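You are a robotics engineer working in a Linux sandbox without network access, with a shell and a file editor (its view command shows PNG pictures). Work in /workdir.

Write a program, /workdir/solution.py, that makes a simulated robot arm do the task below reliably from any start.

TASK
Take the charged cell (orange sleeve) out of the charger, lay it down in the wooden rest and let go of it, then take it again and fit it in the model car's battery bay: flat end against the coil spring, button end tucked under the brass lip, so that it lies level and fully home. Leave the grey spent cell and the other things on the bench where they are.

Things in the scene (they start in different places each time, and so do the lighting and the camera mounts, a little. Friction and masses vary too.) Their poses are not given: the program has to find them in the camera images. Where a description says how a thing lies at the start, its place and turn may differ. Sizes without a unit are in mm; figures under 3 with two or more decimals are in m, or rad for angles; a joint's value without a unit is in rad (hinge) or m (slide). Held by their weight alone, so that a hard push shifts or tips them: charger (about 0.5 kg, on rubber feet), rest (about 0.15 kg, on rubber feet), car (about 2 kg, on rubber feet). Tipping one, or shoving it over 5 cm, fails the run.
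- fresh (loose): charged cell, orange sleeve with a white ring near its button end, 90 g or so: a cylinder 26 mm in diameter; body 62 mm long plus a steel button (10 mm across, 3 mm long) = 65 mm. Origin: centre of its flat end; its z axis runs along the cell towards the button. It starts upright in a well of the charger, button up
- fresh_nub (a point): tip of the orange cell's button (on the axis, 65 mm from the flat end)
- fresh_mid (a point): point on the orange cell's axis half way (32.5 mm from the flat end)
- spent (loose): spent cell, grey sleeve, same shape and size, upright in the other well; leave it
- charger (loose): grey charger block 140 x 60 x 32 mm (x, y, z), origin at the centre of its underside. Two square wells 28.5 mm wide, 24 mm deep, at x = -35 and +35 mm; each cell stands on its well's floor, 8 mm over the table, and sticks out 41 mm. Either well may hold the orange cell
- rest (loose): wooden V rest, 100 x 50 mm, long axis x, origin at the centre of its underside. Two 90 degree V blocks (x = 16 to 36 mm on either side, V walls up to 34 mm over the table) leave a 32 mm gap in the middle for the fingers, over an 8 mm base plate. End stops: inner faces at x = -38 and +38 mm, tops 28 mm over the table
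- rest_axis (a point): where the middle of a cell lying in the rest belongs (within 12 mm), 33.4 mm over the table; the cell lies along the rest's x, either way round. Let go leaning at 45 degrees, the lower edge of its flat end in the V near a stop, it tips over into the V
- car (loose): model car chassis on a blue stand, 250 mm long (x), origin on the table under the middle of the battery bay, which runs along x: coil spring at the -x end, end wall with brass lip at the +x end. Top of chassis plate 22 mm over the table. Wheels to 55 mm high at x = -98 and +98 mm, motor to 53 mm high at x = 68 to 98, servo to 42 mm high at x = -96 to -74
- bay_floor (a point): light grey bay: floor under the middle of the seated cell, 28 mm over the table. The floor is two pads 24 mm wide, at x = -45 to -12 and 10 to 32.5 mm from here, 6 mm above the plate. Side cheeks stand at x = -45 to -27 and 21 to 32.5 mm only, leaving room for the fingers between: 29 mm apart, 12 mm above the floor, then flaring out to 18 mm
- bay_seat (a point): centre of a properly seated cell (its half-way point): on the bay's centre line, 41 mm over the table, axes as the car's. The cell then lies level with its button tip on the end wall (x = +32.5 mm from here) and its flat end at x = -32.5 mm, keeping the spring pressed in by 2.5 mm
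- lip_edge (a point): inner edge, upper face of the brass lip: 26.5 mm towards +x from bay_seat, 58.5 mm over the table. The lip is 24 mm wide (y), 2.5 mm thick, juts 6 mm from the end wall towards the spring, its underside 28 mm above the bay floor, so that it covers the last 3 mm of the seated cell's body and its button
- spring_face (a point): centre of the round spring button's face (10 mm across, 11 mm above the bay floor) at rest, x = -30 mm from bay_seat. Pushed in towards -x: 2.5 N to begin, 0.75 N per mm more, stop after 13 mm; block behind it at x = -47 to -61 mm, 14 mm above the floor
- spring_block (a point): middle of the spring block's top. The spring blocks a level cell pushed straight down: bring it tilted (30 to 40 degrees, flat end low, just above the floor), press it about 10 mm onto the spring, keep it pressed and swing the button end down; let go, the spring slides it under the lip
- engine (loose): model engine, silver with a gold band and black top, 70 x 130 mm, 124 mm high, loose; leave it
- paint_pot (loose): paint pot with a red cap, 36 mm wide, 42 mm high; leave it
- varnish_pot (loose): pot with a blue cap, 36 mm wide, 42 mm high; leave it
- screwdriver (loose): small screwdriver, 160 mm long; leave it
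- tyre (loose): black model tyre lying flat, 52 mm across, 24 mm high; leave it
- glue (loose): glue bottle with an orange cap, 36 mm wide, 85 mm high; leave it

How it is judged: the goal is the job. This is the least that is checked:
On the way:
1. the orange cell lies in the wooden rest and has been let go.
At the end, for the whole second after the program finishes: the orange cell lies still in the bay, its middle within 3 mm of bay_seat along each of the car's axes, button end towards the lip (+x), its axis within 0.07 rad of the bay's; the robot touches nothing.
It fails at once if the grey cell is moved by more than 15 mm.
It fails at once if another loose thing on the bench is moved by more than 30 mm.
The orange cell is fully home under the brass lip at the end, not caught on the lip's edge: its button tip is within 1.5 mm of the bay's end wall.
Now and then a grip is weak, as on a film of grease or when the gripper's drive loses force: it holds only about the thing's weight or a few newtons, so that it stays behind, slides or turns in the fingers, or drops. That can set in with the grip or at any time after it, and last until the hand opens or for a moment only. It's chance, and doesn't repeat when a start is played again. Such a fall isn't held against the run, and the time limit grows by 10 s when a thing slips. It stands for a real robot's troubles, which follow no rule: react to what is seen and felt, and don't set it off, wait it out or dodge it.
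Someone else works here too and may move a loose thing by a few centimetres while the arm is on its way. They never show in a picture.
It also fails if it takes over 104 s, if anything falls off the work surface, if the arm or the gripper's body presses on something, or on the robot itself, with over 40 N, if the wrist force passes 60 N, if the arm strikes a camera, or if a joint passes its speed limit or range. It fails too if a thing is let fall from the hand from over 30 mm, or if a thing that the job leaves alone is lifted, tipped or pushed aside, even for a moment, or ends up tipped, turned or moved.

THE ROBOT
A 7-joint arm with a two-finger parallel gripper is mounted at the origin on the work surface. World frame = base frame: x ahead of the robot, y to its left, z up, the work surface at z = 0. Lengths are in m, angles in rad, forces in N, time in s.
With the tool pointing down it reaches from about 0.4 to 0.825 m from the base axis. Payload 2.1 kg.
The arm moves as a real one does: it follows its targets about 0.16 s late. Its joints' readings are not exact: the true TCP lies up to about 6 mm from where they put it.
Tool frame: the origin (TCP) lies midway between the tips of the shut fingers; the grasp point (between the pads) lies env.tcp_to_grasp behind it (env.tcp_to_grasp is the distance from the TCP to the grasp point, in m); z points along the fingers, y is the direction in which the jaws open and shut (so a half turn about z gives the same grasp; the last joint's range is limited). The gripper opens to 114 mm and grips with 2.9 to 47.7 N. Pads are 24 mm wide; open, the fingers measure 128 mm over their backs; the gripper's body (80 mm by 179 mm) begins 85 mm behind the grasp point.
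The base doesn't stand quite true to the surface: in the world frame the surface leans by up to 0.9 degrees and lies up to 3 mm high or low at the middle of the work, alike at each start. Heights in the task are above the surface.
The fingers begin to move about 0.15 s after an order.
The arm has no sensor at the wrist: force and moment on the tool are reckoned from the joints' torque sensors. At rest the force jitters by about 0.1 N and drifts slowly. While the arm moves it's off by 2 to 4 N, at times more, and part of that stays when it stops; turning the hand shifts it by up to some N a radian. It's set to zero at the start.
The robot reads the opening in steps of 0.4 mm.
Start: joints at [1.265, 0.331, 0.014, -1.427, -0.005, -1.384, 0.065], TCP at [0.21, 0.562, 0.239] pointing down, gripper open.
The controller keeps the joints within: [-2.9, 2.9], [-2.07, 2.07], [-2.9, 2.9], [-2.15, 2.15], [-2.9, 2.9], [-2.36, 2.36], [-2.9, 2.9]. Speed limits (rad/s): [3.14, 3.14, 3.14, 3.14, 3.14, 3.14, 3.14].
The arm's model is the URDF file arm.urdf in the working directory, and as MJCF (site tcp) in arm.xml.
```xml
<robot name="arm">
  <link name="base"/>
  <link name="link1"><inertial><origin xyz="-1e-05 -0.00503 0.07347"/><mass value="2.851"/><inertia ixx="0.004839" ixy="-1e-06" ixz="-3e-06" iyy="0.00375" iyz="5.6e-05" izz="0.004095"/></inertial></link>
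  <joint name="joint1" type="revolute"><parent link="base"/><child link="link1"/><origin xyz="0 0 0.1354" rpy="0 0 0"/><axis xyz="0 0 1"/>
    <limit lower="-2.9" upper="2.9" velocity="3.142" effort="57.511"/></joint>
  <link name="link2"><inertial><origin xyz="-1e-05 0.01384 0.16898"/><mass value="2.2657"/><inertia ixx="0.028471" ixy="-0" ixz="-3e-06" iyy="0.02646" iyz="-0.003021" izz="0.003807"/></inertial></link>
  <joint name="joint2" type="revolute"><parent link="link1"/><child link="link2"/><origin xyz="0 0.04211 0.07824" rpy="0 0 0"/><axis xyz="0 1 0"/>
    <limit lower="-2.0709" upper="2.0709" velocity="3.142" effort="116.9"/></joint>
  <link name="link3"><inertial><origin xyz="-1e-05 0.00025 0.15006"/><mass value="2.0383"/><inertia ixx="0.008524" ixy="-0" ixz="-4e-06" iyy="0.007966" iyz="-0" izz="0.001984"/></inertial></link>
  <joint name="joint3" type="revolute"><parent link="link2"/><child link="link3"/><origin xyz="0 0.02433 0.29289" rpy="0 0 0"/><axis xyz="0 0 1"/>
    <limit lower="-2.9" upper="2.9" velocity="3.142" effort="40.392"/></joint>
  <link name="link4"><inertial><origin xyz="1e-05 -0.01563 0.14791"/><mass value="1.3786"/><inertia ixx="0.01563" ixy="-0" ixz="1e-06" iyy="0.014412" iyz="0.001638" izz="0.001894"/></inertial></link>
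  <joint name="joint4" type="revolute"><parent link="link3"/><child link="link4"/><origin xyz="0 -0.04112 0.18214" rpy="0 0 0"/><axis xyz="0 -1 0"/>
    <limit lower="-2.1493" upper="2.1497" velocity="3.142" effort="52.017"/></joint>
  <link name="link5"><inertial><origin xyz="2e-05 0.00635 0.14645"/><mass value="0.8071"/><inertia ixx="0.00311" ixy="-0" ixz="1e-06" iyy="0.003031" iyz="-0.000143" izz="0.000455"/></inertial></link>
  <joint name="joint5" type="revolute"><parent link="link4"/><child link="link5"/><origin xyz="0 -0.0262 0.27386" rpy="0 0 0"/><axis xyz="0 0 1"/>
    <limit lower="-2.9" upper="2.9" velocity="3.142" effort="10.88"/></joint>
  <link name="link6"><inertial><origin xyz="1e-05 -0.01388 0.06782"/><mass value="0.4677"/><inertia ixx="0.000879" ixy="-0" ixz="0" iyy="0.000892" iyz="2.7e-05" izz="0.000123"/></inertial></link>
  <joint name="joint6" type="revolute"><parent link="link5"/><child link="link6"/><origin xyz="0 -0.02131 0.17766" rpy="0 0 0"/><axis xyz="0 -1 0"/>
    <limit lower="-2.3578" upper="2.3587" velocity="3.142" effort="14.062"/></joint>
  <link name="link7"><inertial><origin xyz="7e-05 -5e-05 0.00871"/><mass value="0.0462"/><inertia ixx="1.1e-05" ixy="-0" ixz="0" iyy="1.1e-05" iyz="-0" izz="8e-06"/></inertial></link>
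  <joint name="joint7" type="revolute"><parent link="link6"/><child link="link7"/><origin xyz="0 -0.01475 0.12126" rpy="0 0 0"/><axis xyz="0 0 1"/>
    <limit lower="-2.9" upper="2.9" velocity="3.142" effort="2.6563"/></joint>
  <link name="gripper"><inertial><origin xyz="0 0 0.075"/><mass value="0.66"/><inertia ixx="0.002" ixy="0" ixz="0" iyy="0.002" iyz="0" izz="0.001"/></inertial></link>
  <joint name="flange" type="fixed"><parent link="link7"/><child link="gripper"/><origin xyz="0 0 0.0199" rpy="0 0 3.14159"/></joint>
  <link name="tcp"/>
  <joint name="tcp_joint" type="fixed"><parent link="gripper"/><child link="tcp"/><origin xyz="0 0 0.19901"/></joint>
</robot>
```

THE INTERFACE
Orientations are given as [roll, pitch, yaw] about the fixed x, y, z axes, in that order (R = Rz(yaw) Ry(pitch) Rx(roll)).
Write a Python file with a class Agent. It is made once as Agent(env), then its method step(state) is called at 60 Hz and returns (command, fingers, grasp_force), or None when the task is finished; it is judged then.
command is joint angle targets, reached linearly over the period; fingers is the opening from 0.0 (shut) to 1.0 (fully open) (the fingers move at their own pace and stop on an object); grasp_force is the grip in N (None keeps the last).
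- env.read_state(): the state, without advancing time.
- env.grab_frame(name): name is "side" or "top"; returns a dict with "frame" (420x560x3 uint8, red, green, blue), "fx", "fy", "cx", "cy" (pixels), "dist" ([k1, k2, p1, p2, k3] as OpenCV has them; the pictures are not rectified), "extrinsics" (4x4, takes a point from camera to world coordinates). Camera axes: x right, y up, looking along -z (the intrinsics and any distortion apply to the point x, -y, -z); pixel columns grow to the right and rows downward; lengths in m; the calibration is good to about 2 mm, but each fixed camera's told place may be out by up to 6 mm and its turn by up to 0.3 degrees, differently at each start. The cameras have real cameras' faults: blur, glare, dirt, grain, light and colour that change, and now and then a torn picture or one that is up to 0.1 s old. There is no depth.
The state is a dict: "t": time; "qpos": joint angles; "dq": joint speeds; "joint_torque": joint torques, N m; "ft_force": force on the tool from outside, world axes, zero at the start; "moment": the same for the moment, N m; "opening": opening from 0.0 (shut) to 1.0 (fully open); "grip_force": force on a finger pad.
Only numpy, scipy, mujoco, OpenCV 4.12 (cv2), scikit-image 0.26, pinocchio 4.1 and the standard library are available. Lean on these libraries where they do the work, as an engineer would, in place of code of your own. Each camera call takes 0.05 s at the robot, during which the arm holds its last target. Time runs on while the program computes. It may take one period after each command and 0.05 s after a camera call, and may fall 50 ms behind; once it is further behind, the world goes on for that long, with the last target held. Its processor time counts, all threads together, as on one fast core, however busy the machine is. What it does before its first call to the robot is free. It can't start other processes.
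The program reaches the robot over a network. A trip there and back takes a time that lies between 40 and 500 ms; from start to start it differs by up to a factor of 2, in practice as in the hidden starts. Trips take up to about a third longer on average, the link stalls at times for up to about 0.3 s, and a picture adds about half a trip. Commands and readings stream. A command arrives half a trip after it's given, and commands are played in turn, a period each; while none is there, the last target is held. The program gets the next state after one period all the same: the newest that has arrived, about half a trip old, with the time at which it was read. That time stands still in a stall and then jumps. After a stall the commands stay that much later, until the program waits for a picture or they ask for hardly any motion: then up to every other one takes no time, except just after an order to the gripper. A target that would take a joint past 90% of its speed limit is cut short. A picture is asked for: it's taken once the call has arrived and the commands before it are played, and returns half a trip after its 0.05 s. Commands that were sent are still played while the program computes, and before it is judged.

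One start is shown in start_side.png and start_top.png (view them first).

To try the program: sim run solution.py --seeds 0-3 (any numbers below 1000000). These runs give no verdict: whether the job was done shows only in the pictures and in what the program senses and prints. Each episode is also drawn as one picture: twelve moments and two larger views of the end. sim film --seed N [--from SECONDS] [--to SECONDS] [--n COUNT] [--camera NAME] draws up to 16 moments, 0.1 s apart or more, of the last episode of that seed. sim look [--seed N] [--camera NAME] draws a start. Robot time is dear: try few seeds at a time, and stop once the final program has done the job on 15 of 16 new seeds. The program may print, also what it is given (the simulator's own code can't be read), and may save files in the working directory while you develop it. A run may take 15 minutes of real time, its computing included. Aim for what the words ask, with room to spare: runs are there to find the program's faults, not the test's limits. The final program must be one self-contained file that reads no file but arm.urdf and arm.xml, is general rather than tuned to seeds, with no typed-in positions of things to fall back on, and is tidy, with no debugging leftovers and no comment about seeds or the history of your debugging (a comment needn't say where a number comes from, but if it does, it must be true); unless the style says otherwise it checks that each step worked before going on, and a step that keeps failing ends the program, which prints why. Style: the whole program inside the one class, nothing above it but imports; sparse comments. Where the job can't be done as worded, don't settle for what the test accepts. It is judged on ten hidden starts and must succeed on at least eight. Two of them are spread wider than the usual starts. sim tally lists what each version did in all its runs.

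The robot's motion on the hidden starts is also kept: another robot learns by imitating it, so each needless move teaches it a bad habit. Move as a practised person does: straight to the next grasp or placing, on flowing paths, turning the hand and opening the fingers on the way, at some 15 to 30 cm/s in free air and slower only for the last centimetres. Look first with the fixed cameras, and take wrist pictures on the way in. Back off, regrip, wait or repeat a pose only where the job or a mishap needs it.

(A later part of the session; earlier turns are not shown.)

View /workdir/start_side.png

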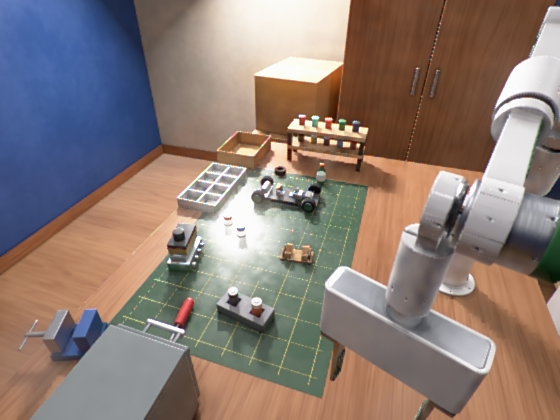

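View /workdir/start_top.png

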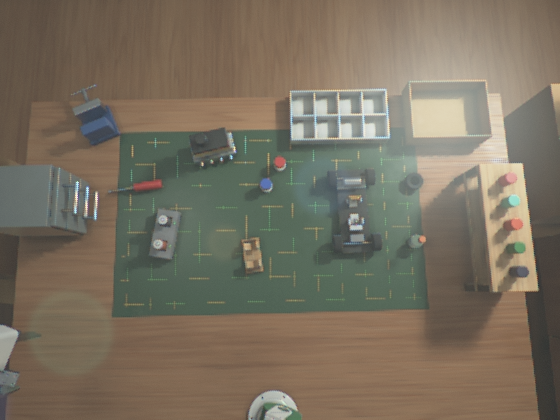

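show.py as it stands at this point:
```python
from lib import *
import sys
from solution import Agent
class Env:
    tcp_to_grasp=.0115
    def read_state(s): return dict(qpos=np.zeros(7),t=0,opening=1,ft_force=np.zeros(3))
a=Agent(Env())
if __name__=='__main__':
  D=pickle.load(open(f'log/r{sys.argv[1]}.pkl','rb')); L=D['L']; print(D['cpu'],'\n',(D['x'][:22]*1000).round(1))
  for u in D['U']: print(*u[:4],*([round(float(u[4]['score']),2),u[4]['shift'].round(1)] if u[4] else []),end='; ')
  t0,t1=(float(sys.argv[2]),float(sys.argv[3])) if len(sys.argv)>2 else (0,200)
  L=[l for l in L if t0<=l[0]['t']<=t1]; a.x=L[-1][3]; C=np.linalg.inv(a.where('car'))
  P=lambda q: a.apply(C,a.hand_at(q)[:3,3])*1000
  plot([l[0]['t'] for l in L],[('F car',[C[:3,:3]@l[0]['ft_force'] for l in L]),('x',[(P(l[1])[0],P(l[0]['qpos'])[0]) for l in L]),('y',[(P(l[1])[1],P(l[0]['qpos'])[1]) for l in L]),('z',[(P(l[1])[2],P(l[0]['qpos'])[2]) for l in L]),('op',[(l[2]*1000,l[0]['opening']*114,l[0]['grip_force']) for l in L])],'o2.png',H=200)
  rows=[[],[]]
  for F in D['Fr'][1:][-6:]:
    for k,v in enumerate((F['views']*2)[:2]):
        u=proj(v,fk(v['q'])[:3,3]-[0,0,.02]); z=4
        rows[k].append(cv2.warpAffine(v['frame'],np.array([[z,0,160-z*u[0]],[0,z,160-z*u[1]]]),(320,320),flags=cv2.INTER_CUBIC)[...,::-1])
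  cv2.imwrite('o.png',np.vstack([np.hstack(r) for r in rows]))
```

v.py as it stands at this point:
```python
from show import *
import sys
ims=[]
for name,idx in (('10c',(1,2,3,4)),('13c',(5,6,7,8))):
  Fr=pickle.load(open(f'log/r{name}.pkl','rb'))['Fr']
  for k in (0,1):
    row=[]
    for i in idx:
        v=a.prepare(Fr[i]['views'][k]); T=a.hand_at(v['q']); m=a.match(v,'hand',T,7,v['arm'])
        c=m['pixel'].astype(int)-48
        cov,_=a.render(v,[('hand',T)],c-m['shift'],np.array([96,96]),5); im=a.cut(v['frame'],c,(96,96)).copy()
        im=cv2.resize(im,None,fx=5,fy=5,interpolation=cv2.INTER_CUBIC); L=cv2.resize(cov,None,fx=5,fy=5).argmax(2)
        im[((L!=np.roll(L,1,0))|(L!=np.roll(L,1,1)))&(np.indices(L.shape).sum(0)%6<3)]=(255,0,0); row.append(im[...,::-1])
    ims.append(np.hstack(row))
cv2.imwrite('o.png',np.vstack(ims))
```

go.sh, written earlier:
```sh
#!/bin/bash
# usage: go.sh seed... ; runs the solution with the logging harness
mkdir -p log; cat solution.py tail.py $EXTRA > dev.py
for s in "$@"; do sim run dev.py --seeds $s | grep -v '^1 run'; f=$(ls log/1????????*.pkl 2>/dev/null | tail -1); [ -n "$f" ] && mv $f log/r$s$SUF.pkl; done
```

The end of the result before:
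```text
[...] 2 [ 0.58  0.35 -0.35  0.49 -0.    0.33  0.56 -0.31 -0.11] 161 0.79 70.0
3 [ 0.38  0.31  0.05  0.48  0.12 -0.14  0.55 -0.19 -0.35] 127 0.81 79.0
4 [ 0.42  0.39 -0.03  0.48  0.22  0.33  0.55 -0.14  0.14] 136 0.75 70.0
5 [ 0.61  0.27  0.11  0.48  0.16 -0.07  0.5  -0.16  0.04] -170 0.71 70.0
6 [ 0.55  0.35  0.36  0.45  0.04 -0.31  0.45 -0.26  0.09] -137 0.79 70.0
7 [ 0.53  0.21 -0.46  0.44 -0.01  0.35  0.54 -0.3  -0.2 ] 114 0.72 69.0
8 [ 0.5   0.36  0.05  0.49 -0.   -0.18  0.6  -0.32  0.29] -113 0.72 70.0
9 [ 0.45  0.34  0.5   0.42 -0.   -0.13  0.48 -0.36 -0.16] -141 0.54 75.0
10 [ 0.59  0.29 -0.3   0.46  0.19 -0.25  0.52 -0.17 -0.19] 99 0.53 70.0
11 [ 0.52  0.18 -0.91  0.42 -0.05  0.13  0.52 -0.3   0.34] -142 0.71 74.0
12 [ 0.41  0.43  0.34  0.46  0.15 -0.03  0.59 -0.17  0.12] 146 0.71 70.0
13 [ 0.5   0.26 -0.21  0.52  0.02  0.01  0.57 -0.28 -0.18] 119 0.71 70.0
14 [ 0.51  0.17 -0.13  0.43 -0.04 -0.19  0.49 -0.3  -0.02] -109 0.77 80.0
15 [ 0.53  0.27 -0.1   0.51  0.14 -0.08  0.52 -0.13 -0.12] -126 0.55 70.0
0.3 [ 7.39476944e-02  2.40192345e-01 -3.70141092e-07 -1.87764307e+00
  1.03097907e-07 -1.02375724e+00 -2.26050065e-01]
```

```bash
cd /workdir; export OMP_NUM_THREADS=1 OPENBLAS_NUM_THREADS=1; ./go.sh 3 5 9; for s in 5 9 3; do python show.py $s 19 40; echo; cp o.png o_$s.png; done; python -c "
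import cv2,numpy as np
I=[cv2.imread(f'o_{s}.png') for s in (3,5,9)]; w=max(i.shape[1] for i in I); cv2.imwrite('o.png',np.vstack([np.pad(i,((0,0),(0,w-i.shape[1]),(0,0))) for i in I]))"
```

View /workdir/o.png

View /workdir/o2.png

```text
seed 3: stopped at 104.01 s: out of time (104.01 s, 5.38 s of it while the program computed)
  peaks (forces smoothed over 0.04 s; joint_speed as a share of its limit): {'wrist_N': 25.78, 'joint_speed': 0.4}; upsets: ['rest was moved 25 mm at 2.9 s']
  printed:
    held 0.77 [ 0.3 -0.  -0.5]
    in rest 0.42 0.59 [-6.2  0.   0. ]
    held 0.52 [ 6.3 -0.   4.7]
    held best 0.6 [ 0.023  0.908 -0.019]
    press [ 8.4 -0.2  2.8] [10.6  5.3]
    press [10.1 -1.2  2.2] [13.4  6.2]
    down [12.2  0.3  3.8] [13.8 29.4 -0.4]
    down [12.1  0.1  3.9] [13.9 28.  -1.7]
    home [[-5.  -0.2  4.3]]
    seated 0.49 1.38 [11.3  0.   0. ]
    34.3 s: the cell isn't home in the bay
    seated 0.48 1.41 [11.1  0.   0. ]
    in rest 0.33 3.25 [-1.7  0.   0. ]
    in rest 0.28 3.5 [3.9 0.  0. ]
    scan 0.32 [2.94 0.58] [0.478 0.154 0.009]
    scan 0.27 [1.4 0.7] [0.425 0.147 0.003]
    scan 0.56 [ 0.51 -0.62] [ 0.566 -0.22   0.03 ]
    seated 0.52 2.04 [0.8 0.  0. ]
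    in rest 0.29 3.19 [-3. -0.  0.]
    in rest 0.24 3.57 [4. 0. 0.]
    scan 0.5 [5.89 0.74] [ 0.544 -0.188  0.051]
    loose 0.23 0.02 [1.7 1.1 0. ]
    44.0 s: the cell isn't where it was left
    seated 0.48 1.44 [10.9 -0.   0. ]
    in rest 0.33 3.24 [-2.1  0.   0. ]
    in rest 0.27 3.41 [3.2 0.  0. ]
    scan 0.54 [5.28 0.42] [ 0.537 -0.16   0.064]
    scan 0.32 [-0.04  0.42] [0.463 0.152 0.022]
    scan 0.26 [1.36 0.66] [0.425 0.148 0.002]
    seated 0.53 2.05 [ 0.9 -0.   0. ]
    in rest 0.3 3.23 [-3.1 -0.   0. ]
    in rest 0.24 3.58 [ 3.7  0.  -0. ]
    scan 0.53 [5.89 0.74] [ 0.545 -0.188  0.048]
    loose 0.25 0.02 [ 2.2 -0.7  0. ]
    54.1 s: the cell isn't where it was left
    seated 0.48 1.41 [11. -0.  0.]
    in rest 0.33 3.23 [-2.1 -0.   0. ]
    in rest 0.27 3.39 [4. 0. 0.]
    scan 0.56 [5.28 0.42] [ 0.536 -0.16   0.063]
    scan 0.29 [1.4 0.7] [0.425 0.148 0.007]
    scan 0.57 [ 0.43 -0.62] [ 0.566 -0.221  0.03 ]
    seated 0.52 2.05 [ 0.8 -0.   0. ]
    in rest 0.3 3.31 [-2.9 -0.   0. ]
    in rest 0.24 4.45 [-5.4  0.  -0. ]
    scan 0.49 [ 2.79 -0.04] [ 0.531 -0.183  0.048]
    loose 0.46 0.06 [23.5 -8.5  0. ]
    held 0.2 [ 4.6  0.  -9.2]
    held best 0.55 [ 0.009  1.536 -0.004]
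    73.7 s: something is in the way
    held 0.2 [  4.5   0.  -11.4]
    held best 0.36 [0.025 0.838 0.003]
    79.3 s: something is in the way
    held 0.19 [-1.1  0.   6.4]
    held best 0.41 [0.027 0.279 0.003]
    in rest 0.42 1.01 [-0.3  0.  -0. ]
    held 0.37 [0.1 0.  3.9]
    held best 0.37 [ 0.034 -0.    -0.004]
    in rest 0.43 0.77 [0.9 0.  0. ]
seed 3 drawn, picture: /workdir/pics/film_23_3.png
seed 5: ran (30.3 s, 0.51 s of it while the program computed)
  peaks (forces smoothed over 0.04 s; joint_speed as a share of its limit): {'wrist_N': 13.83, 'joint_speed': 0.38}
  printed:
    held 0.39 [ 0.9 -0.   3.5]
    held best 0.4 [ 0.037  1.634 -0.014]
    in rest 0.49 1.42 [-5.1  0.   0. ]
    held 0.51 [ 3.1  0.  -0.2]
    press [9.  0.7 4.7] [10.5  4.6]
    press [10.3  1.   3.4] [12.7  4.8]
    down [13.2 -0.4  3.7] [13.7 25.5 -1.1]
    down [12.5  0.1  6.9] [13.6 23.8 -1.3]
    home [[-4.4 -0.8  3.4]]
    seated 0.44 0.82 [-2.4 -0.   0. ]
    The cell is home in the bay.
seed 5 drawn, picture: /workdir/pics/film_24_5.png
seed 9: ran (82.03 s, 2.83 s of it while the program computed)
  peaks (forces smoothed over 0.04 s; joint_speed as a share of its limit): {'wrist_N': 25.53, 'joint_speed': 0.36}; upsets: ['rest was moved 22 mm at 8.5 s']
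  printed:
    held 0.61 [-4.2  0.  -0.1]
    in rest 0.49 0.19 [-7.1  0.   0. ]
    held 0.45 [ 1.2  0.  -1.1]
    held best 0.56 [ 0.021  1.257 -0.017]
    24.5 s: the cell has shifted too far in the fingers
    held 0.32 [2.7 0.  7.6]
    held best 0.6 [0.037 0.14  0.001]
    in rest 0.49 0.02 [-7.  0. -0.]
    held 0.39 [ 2.8 -0.   1.5]
    held best 0.47 [ 0.019  1.117 -0.015]
    38.5 s: the cell has shifted too far in the fingers
    held 0.41 [-3.3 -0.   9.5]
    held best 0.61 [ 0.035  0.419 -0.006]
    44.8 s: something is in the way
    held 0.59 [-0.6  0.  -1.9]
    in rest 0.49 0.28 [-7.2 -0.   0. ]
    held 0.4 [ 3.7  0.  -1.3]
    held best 0.47 [ 0.018  1.117 -0.016]
    press [6.9 1.9 3.5] [11.3  4.8]
    press [9.5 0.8 3.7] [16.2  6.2]
    down [7.6 0.2 3.8] [20.5 22.8 -1.3]
    down [7.5 0.5 7.2] [20.5 22.1 -1.7]
    home [[-10.6  -0.4   2.9]]
    seated 0.47 0.16 [-8.4 -0.   0. ]
    67.5 s: the cell isn't home in the bay
    seated 0.46 0.14 [-8.4 -0.   0. ]
    in rest 0.23 2.3 [-0.5 -0.   0. ]
    in rest 0.22 3.22 [5.1 0.  0. ]
    scan 0.22 [2.01 0.  ] [ 0.353 -0.003  0.018]
    scan 0.35 [ 4.19 -0.62] [ 0.435 -0.032  0.004]
    scan 0.46 [4.54 0.46] [ 0.45 -0.3   0.08]
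    loose 0.47 1.71 [-2.2  0.2  0. ]
    76.8 s: the fingers closed to 0 mm, not on the cell
    seated 0.45 0.93 [ 0.3  0.  -0. ]
    in rest 0.23 2.3 [ 0.2 -0.   0. ]
    in rest 0.22 3.84 [-4.7  0.  -0. ]
    scan 0.26 [ 4.54 -0.54] [ 0.363 -0.022  0.009]
    scan 0.45 [4.5 0.5] [ 0.455 -0.334  0.061]
    The cell is home in the bay.
seed 9 drawn, picture: /workdir/pics/film_25_9.png
[(0.0, 0.81), (3.9, 0.12), (9.7, 0.2), (13.5, 0.06), (18.6, 0.09)] 
 [ 0.7 -1.2  2.6 -0.1 -1.3  1.8  0.8  1.1  1.2 -0.4 -0.3  0.3 -2.4 -0.4
 -2.2 -4.2 -0.1 -1.9 -0.  -1.  -3.3 -7.9]
0 top charger True 0.79 [ 0. -0.]; 0 side charger True 0.57 [-0.5  1.2]; 0 top rest True 0.75 [-0.  0.]; 0 side rest True 0.48 [-0.1 -0.8]; 0 top car True 0.64 [-0. -0.]; 0 side car True 0.45 [-0.  -0.3]; 1 top hand True 0.67 [1.1 1. ]; 1 side hand True 0.55 [ 0.2 -0.4]; 1 same charger [0.39, 0.53]; 1 same rest [0.47, 1.0]; 1 same car [0.46, 1.0]; 2 top hand True 0.79 [-0.3  0.1]; 2 side hand True 0.42 [0.8 0. ]; 2 same rest [0.48, 0.09]; 2 same car [0.47, 1.0]; 3 side hand True 0.35 [0.2 0.5]; 3 same rest [0.53, 0.0]; 3 same car [0.51, 0.0]; 4 top hand True 0.74 [-0.8  0.6]; 4 side hand True 0.4 [-0.   0.2]; 4 same rest [0.47, 1.0]; 4 same car [0.45, 0.31]; 
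[(0.0, 0.73), (3.5, 0.13), (9.4, 0.15), (12.7, 0.16), (18.2, 0.05), (23.5, 0.21), (28.2, 0.14), (32.2, 0.05), (37.5, 0.24), (42.2, 0.12), (47.5, 0.07), (56.6, 0.22), (68.2, 1.09), (72.3, 0.27), (78.7, 0.84)] 
 [-5.1 -0.6  2.5 -0.2  1.8  2.6 -0.6 -1.1  4.7 -2.5 -1.  -2.6 -0.6 -0.6
 -0.2 -5.  -1.6 -5.1  0.  -1.  -6.4 -2.3]
0 top charger True 0.6 [-0.  0.]; 0 side charger True 0.69 [1.8 4.4]; 0 top rest True 0.67 [-0.  0.]; 0 side rest True 0.45 [-0.9 -1. ]; 0 top car True 0.46 [ 0. -0.]; 0 side car True 0.44 [-0.3  1.4]; 1 top hand True 0.61 [-0.4 -0.8]; 1 side hand True 0.53 [-0.1  1.1]; 1 same charger [0.37, 0.49]; 1 same rest [0.38, 1.0]; 1 same car [0.34, 1.0]; 2 top hand True 0.66 [-1.   0.2]; 2 side hand True 0.5 [ 0.4 -0. ]; 2 same rest [-0.71, 0.0]; 2 same car [0.35, 1.0]; 3 top rest True 0.62 [0. 0.]; 3 side rest True 0.42 [ 0.  -1.2]; 4 side hand True 0.46 [-0.   0.8]; 4 same rest [0.47, 0.0]; 4 same car [0.53, 0.0]; 5 top hand True 0.45 [-0.2  0.2]; 5 side hand True 0.28 [-0.8  0.6]; 5 same rest [0.19, 1.0]; 5 same car [0.37, 0.59]; 6 top hand True 0.69 [ 0.3 -0. ]; 6 side hand True 0.54 [ 0.2 -0.1]; 6 same rest [0.26, 0.0]; 6 same car [0.34, 1.0]; 7 side hand True 0.47 [0.  0.1]; 7 same rest [0.28, 0.0]; 7 same car [0.53, 0.0]; 8 top hand True 0.45 [-0.8 -0.4]; 8 side hand True 0.27 [-0.5  0.2]; 8 same rest [0.18, 1.0]; 8 same car [0.37, 0.59]; 9 top hand True 0.61 [0.8 0. ]; 9 side hand True 0.58 [ 0.  -0.2]; 9 same rest [0.25, 0.01]; 9 same car [0.33, 1.0]; 10 top hand True 0.68 [-0.2 -0. ]; 10 side hand True 0.56 [ 0.2 -0.2]; 10 same rest [0.25, 0.0]; 10 same car [0.35, 1.0]; 11 side hand True 0.45 [0.  0.2]; 11 same rest [0.32, 0.0]; 11 same car [0.53, 0.0]; 12 top hand True 0.45 [0.6 0.5]; 12 side hand True 0.3 [-0.9  0.2]; 12 same rest [0.22, 1.0]; 12 same car [0.36, 0.59]; 14 same rest [0.21, 1.0]; 14 same car [-0.2, 0.14]; 15 top hand True 0.39 [0.1 0. ]; 15 side hand True 0.43 [ 0.9 -1.4]; 15 same rest [0.22, 1.0]; 15 same car [-0.37, 0.8]; 15 top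 car True 0.37 [-0.  0.]; 15 side car True 0.33 [-0.2  0.9]; 16 same rest [0.22, 1.0]; 16 same car [0.35, 0.66]; 

Traceback (most recent call last):
  File "/workdir/show.py", line 9, in <module>
    D=pickle.load(open(f'log/r{sys.argv[1]}.pkl','rb')); L=D['L']; print(D['cpu'],'\n',(D['x'][:22]*1000).round(1))
                  ~~~~^^^^^^^^^^^^^^^^^^^^^^^^^^^^^^^^
FileNotFoundError: [Errno 2] No such file or directory: 'log/r3.pkl'
```

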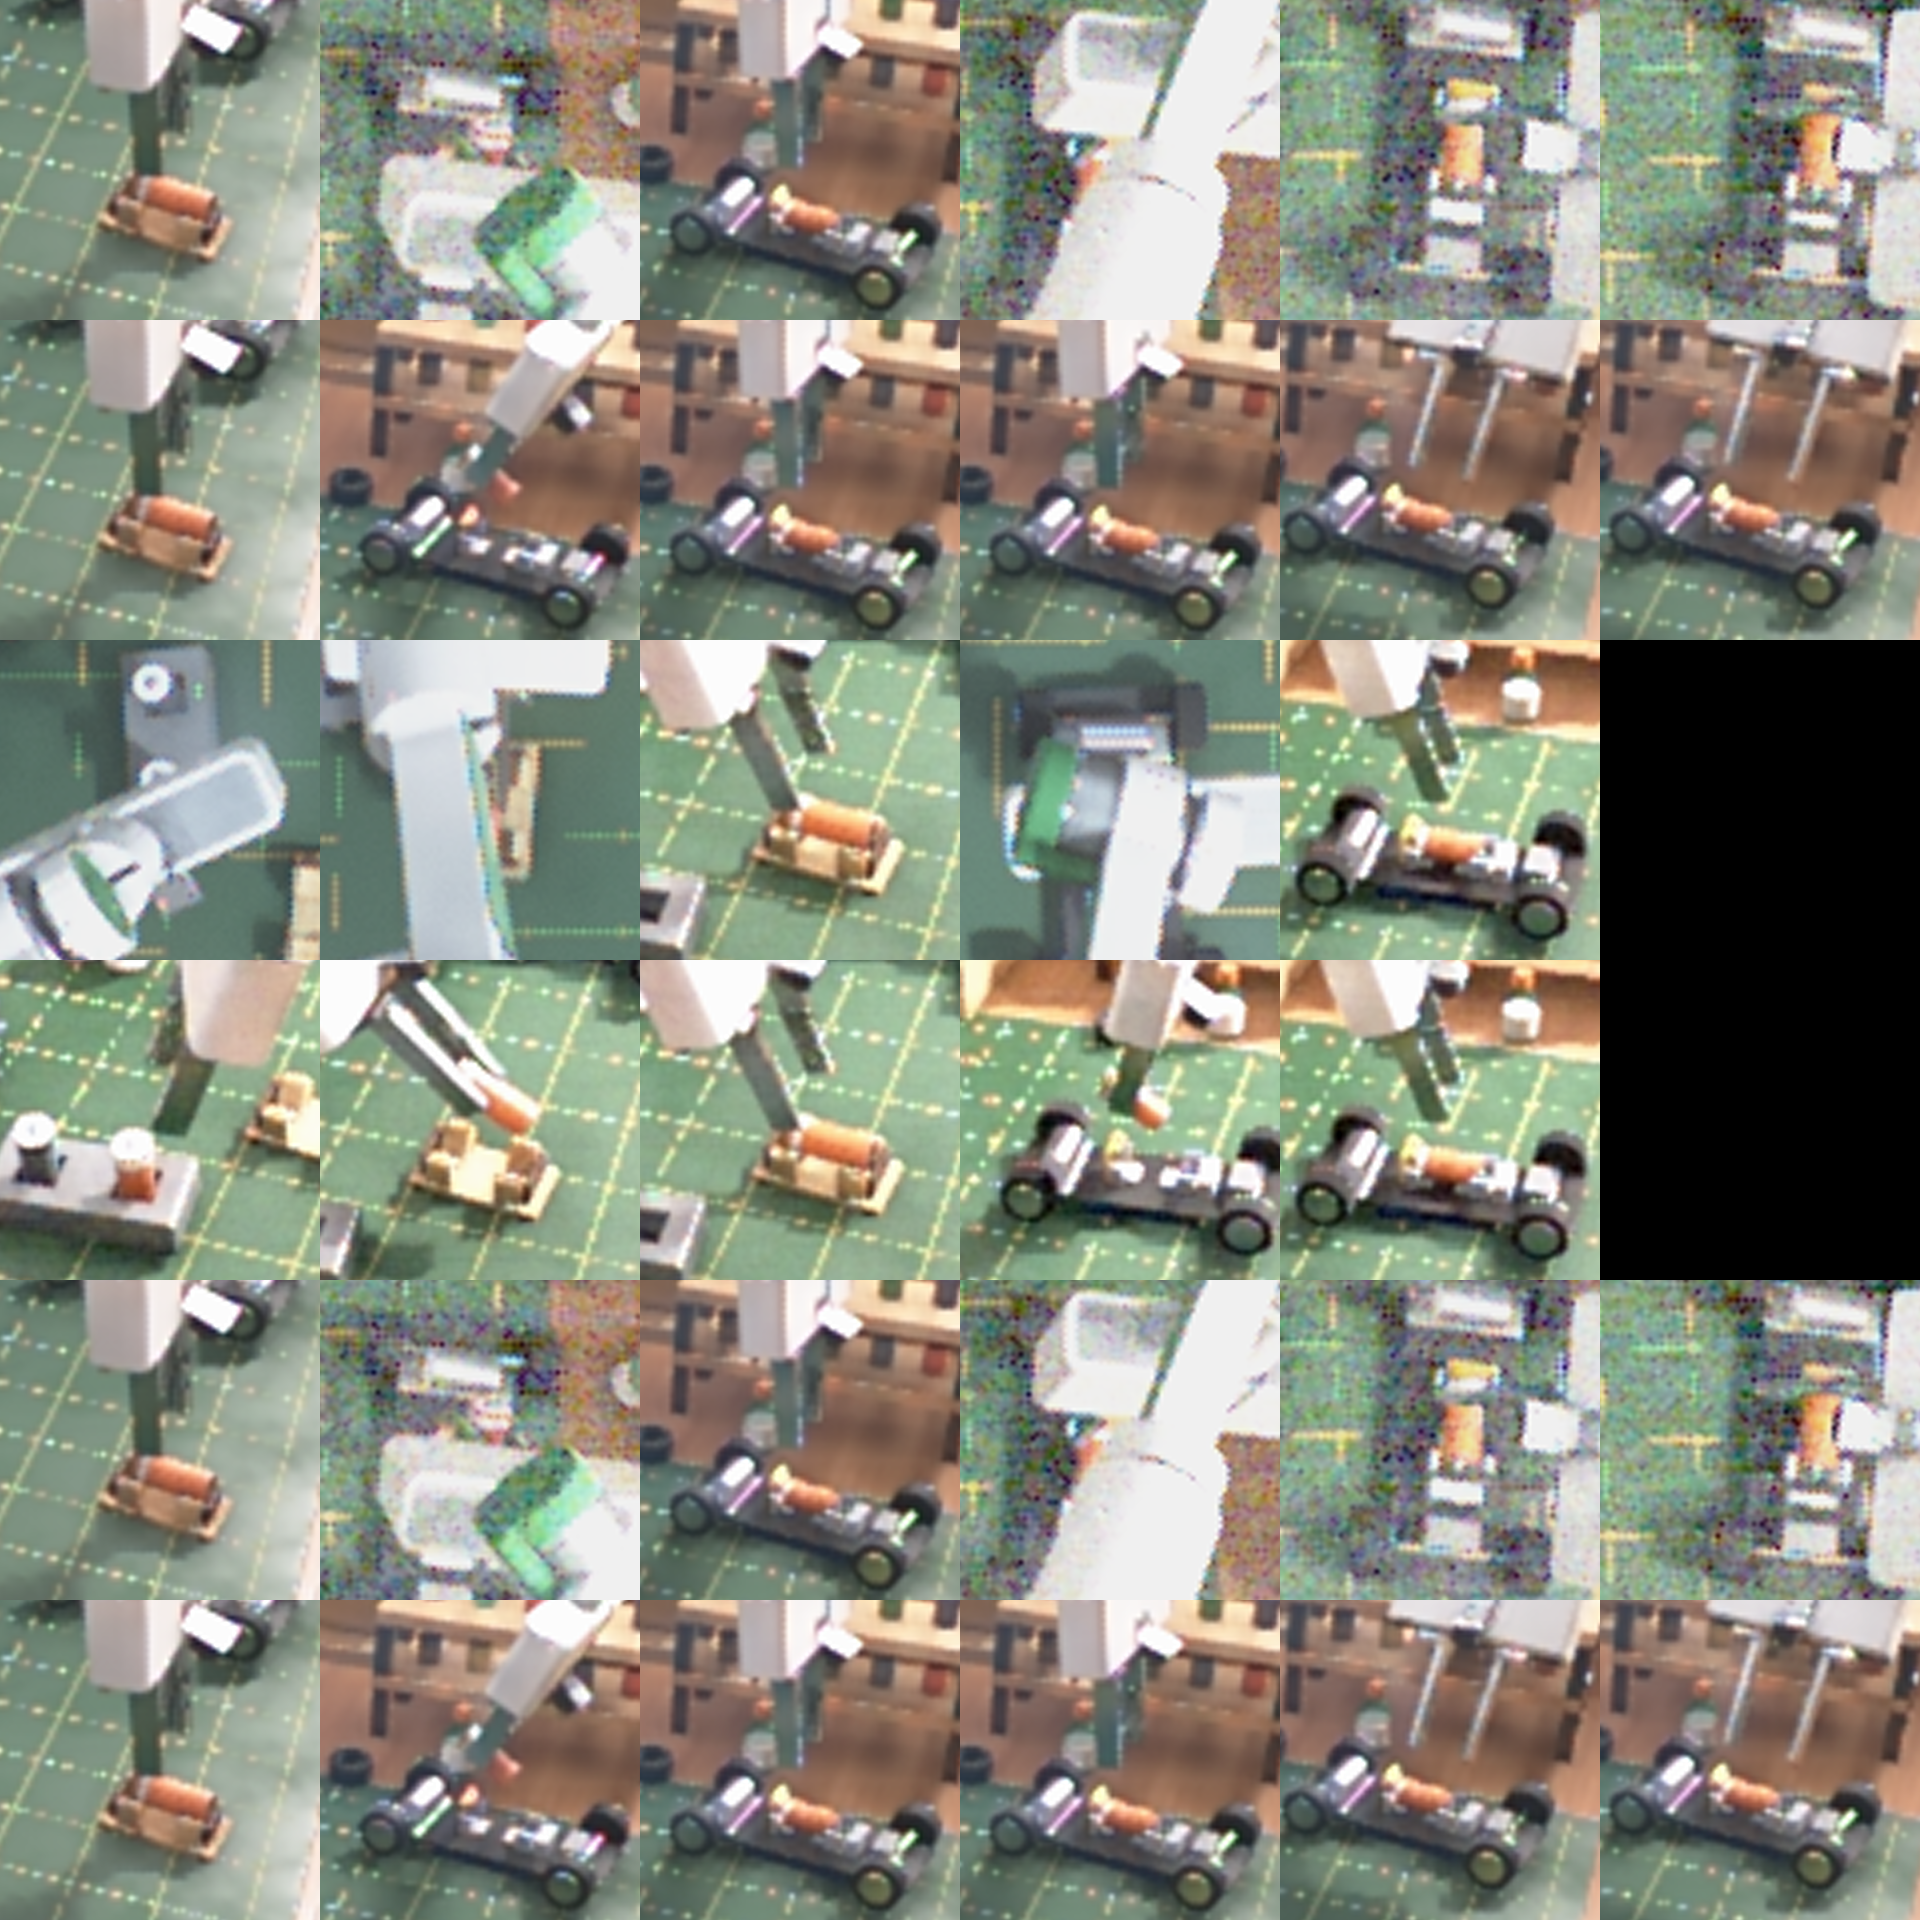

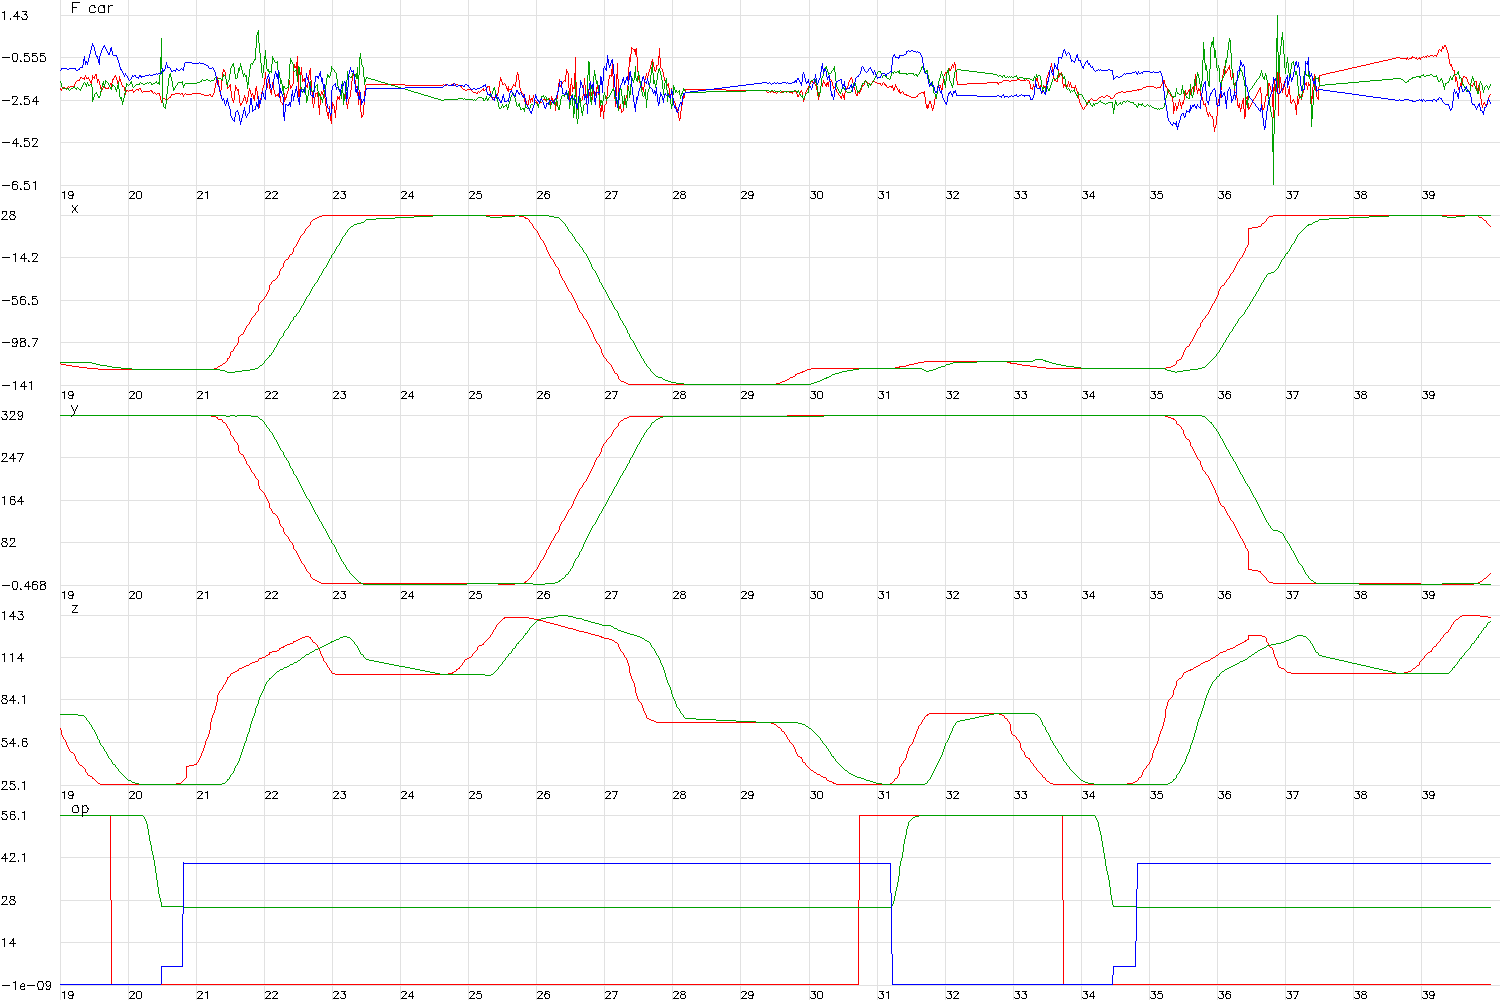

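```bash
cd /workdir; export OMP_NUM_THREADS=1 OPENBLAS_NUM_THREADS=1; python show.py 9 56 67 >/dev/null; cp o2.png o3.png; python show.py 5 18 30 >/dev/null; cat > v.py <<'E'
from show import *
rows=[];r2=[];r3=[]
for s in (0,3,5,6,8,13):
    a=Agent(Env()); fr=load(s)
    def look():
        for v in fr[:2]: v['q']=np.array([1.2652,.3347,.0173,-1.4273,0,-1.3803,.0664]); v['gap']=.114; a.views[v['name']]=a.prepare(v)
    a.look=look; a.survey(); v=a.views['side']; im=avg(fr,'side')[1]
    c=a.cell_at(a.spot)[:3,3]; t=(a.camera(v)[:3,3]-c)*[1,1,0]; t/=np.linalg.norm(t); n=np.cross([0,0,1],t)
    th,z=np.meshgrid(np.linspace(-1.2,1.2,100),np.linspace(.07,.02,250))
    P=c+.013*(np.cos(th)[...,None]*t+np.sin(th)[...,None]*n)+z[...,None]*[0,0,1]
    u=cv2.remap(im,np.float32(a.project(v,P)),None,cv2.INTER_CUBIC); u[::50,:15]=(0,0,255); rows.append(u)
    print((np.log((u[:,30:70,0]+10)/(u[:,30:70,1]+10))).mean(1)[::10].round(2))
for n,idx in (('1',(2,3,4)),('5',(2,3,4,5)),('9',(3,4,5,13))):
  Fr=pickle.load(open(f'log/r{n}.pkl','rb'))['Fr']
  for i in idx:
    v=Fr[i]['views'][-1]; u=proj(v,fk(v['q'])[:3,3]-[0,0,.03]); z=3
    f=lambda im: cv2.warpAffine(im,np.array([[z,0,80-z*u[0]],[0,z,80-z*u[1]]]),(160,160),flags=cv2.INTER_CUBIC)
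    red=lambda v:(lambda b:np.log((b[...,0]+10)/(b[...,1]+10)))(cv2.GaussianBlur(np.float32(v['frame']),(0,0),.7))
    r2.append(np.vstack([f(v['frame'])]+[np.dstack([f(x)*200+60]*3) for x in (red(v),red(Fr[0]['views'][1]))]))
A=np.hstack(rows);B=np.hstack(r2); cv2.imwrite('o.png',np.vstack([np.pad(A,((0,0),(0,B.shape[1]-A.shape[1]),(0,0))),B]).clip(0,255).astype(np.uint8)[...,::-1])
E
python v.py
```

View /workdir/o.png

View /workdir/o3.png

View /workdir/o2.png

```text
[0.02 0.02 0.02 0.03 0.05 0.07 0.09 0.11 0.17 0.28 0.42 0.54 0.62 0.66
 0.68 0.68 0.69 0.7  0.71 0.72 0.68 0.64 0.47 0.32 0.18]
[0.1  0.08 0.08 0.08 0.11 0.17 0.2  0.22 0.23 0.26 0.33 0.43 0.55 0.63
 0.66 0.68 0.69 0.69 0.7  0.7  0.71 0.73 0.7  0.63 0.45]
[ 0.    0.   -0.   -0.01  0.03  0.08  0.12  0.13  0.16  0.22  0.31  0.41
  0.51  0.57  0.6   0.62  0.63  0.64  0.65  0.66  0.66  0.65  0.65  0.57
  0.44]
[-0.   -0.    0.01  0.05  0.1   0.15  0.17  0.17  0.18  0.23  0.33  0.46
  0.55  0.6   0.62  0.62  0.62  0.62  0.65  0.67  0.68  0.66  0.61  0.43
  0.28]
[-0.   -0.    0.01  0.03  0.05  0.09  0.11  0.13  0.15  0.18  0.22  0.28
  0.33  0.36  0.38  0.38  0.38  0.38  0.37  0.37  0.36  0.35  0.33  0.26
  0.2 ]
[0.04 0.02 0.02 0.03 0.06 0.11 0.15 0.17 0.18 0.23 0.3  0.4  0.5  0.58
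 0.62 0.64 0.65 0.66 0.67 0.67 0.67 0.67 0.65 0.63 0.52]
```

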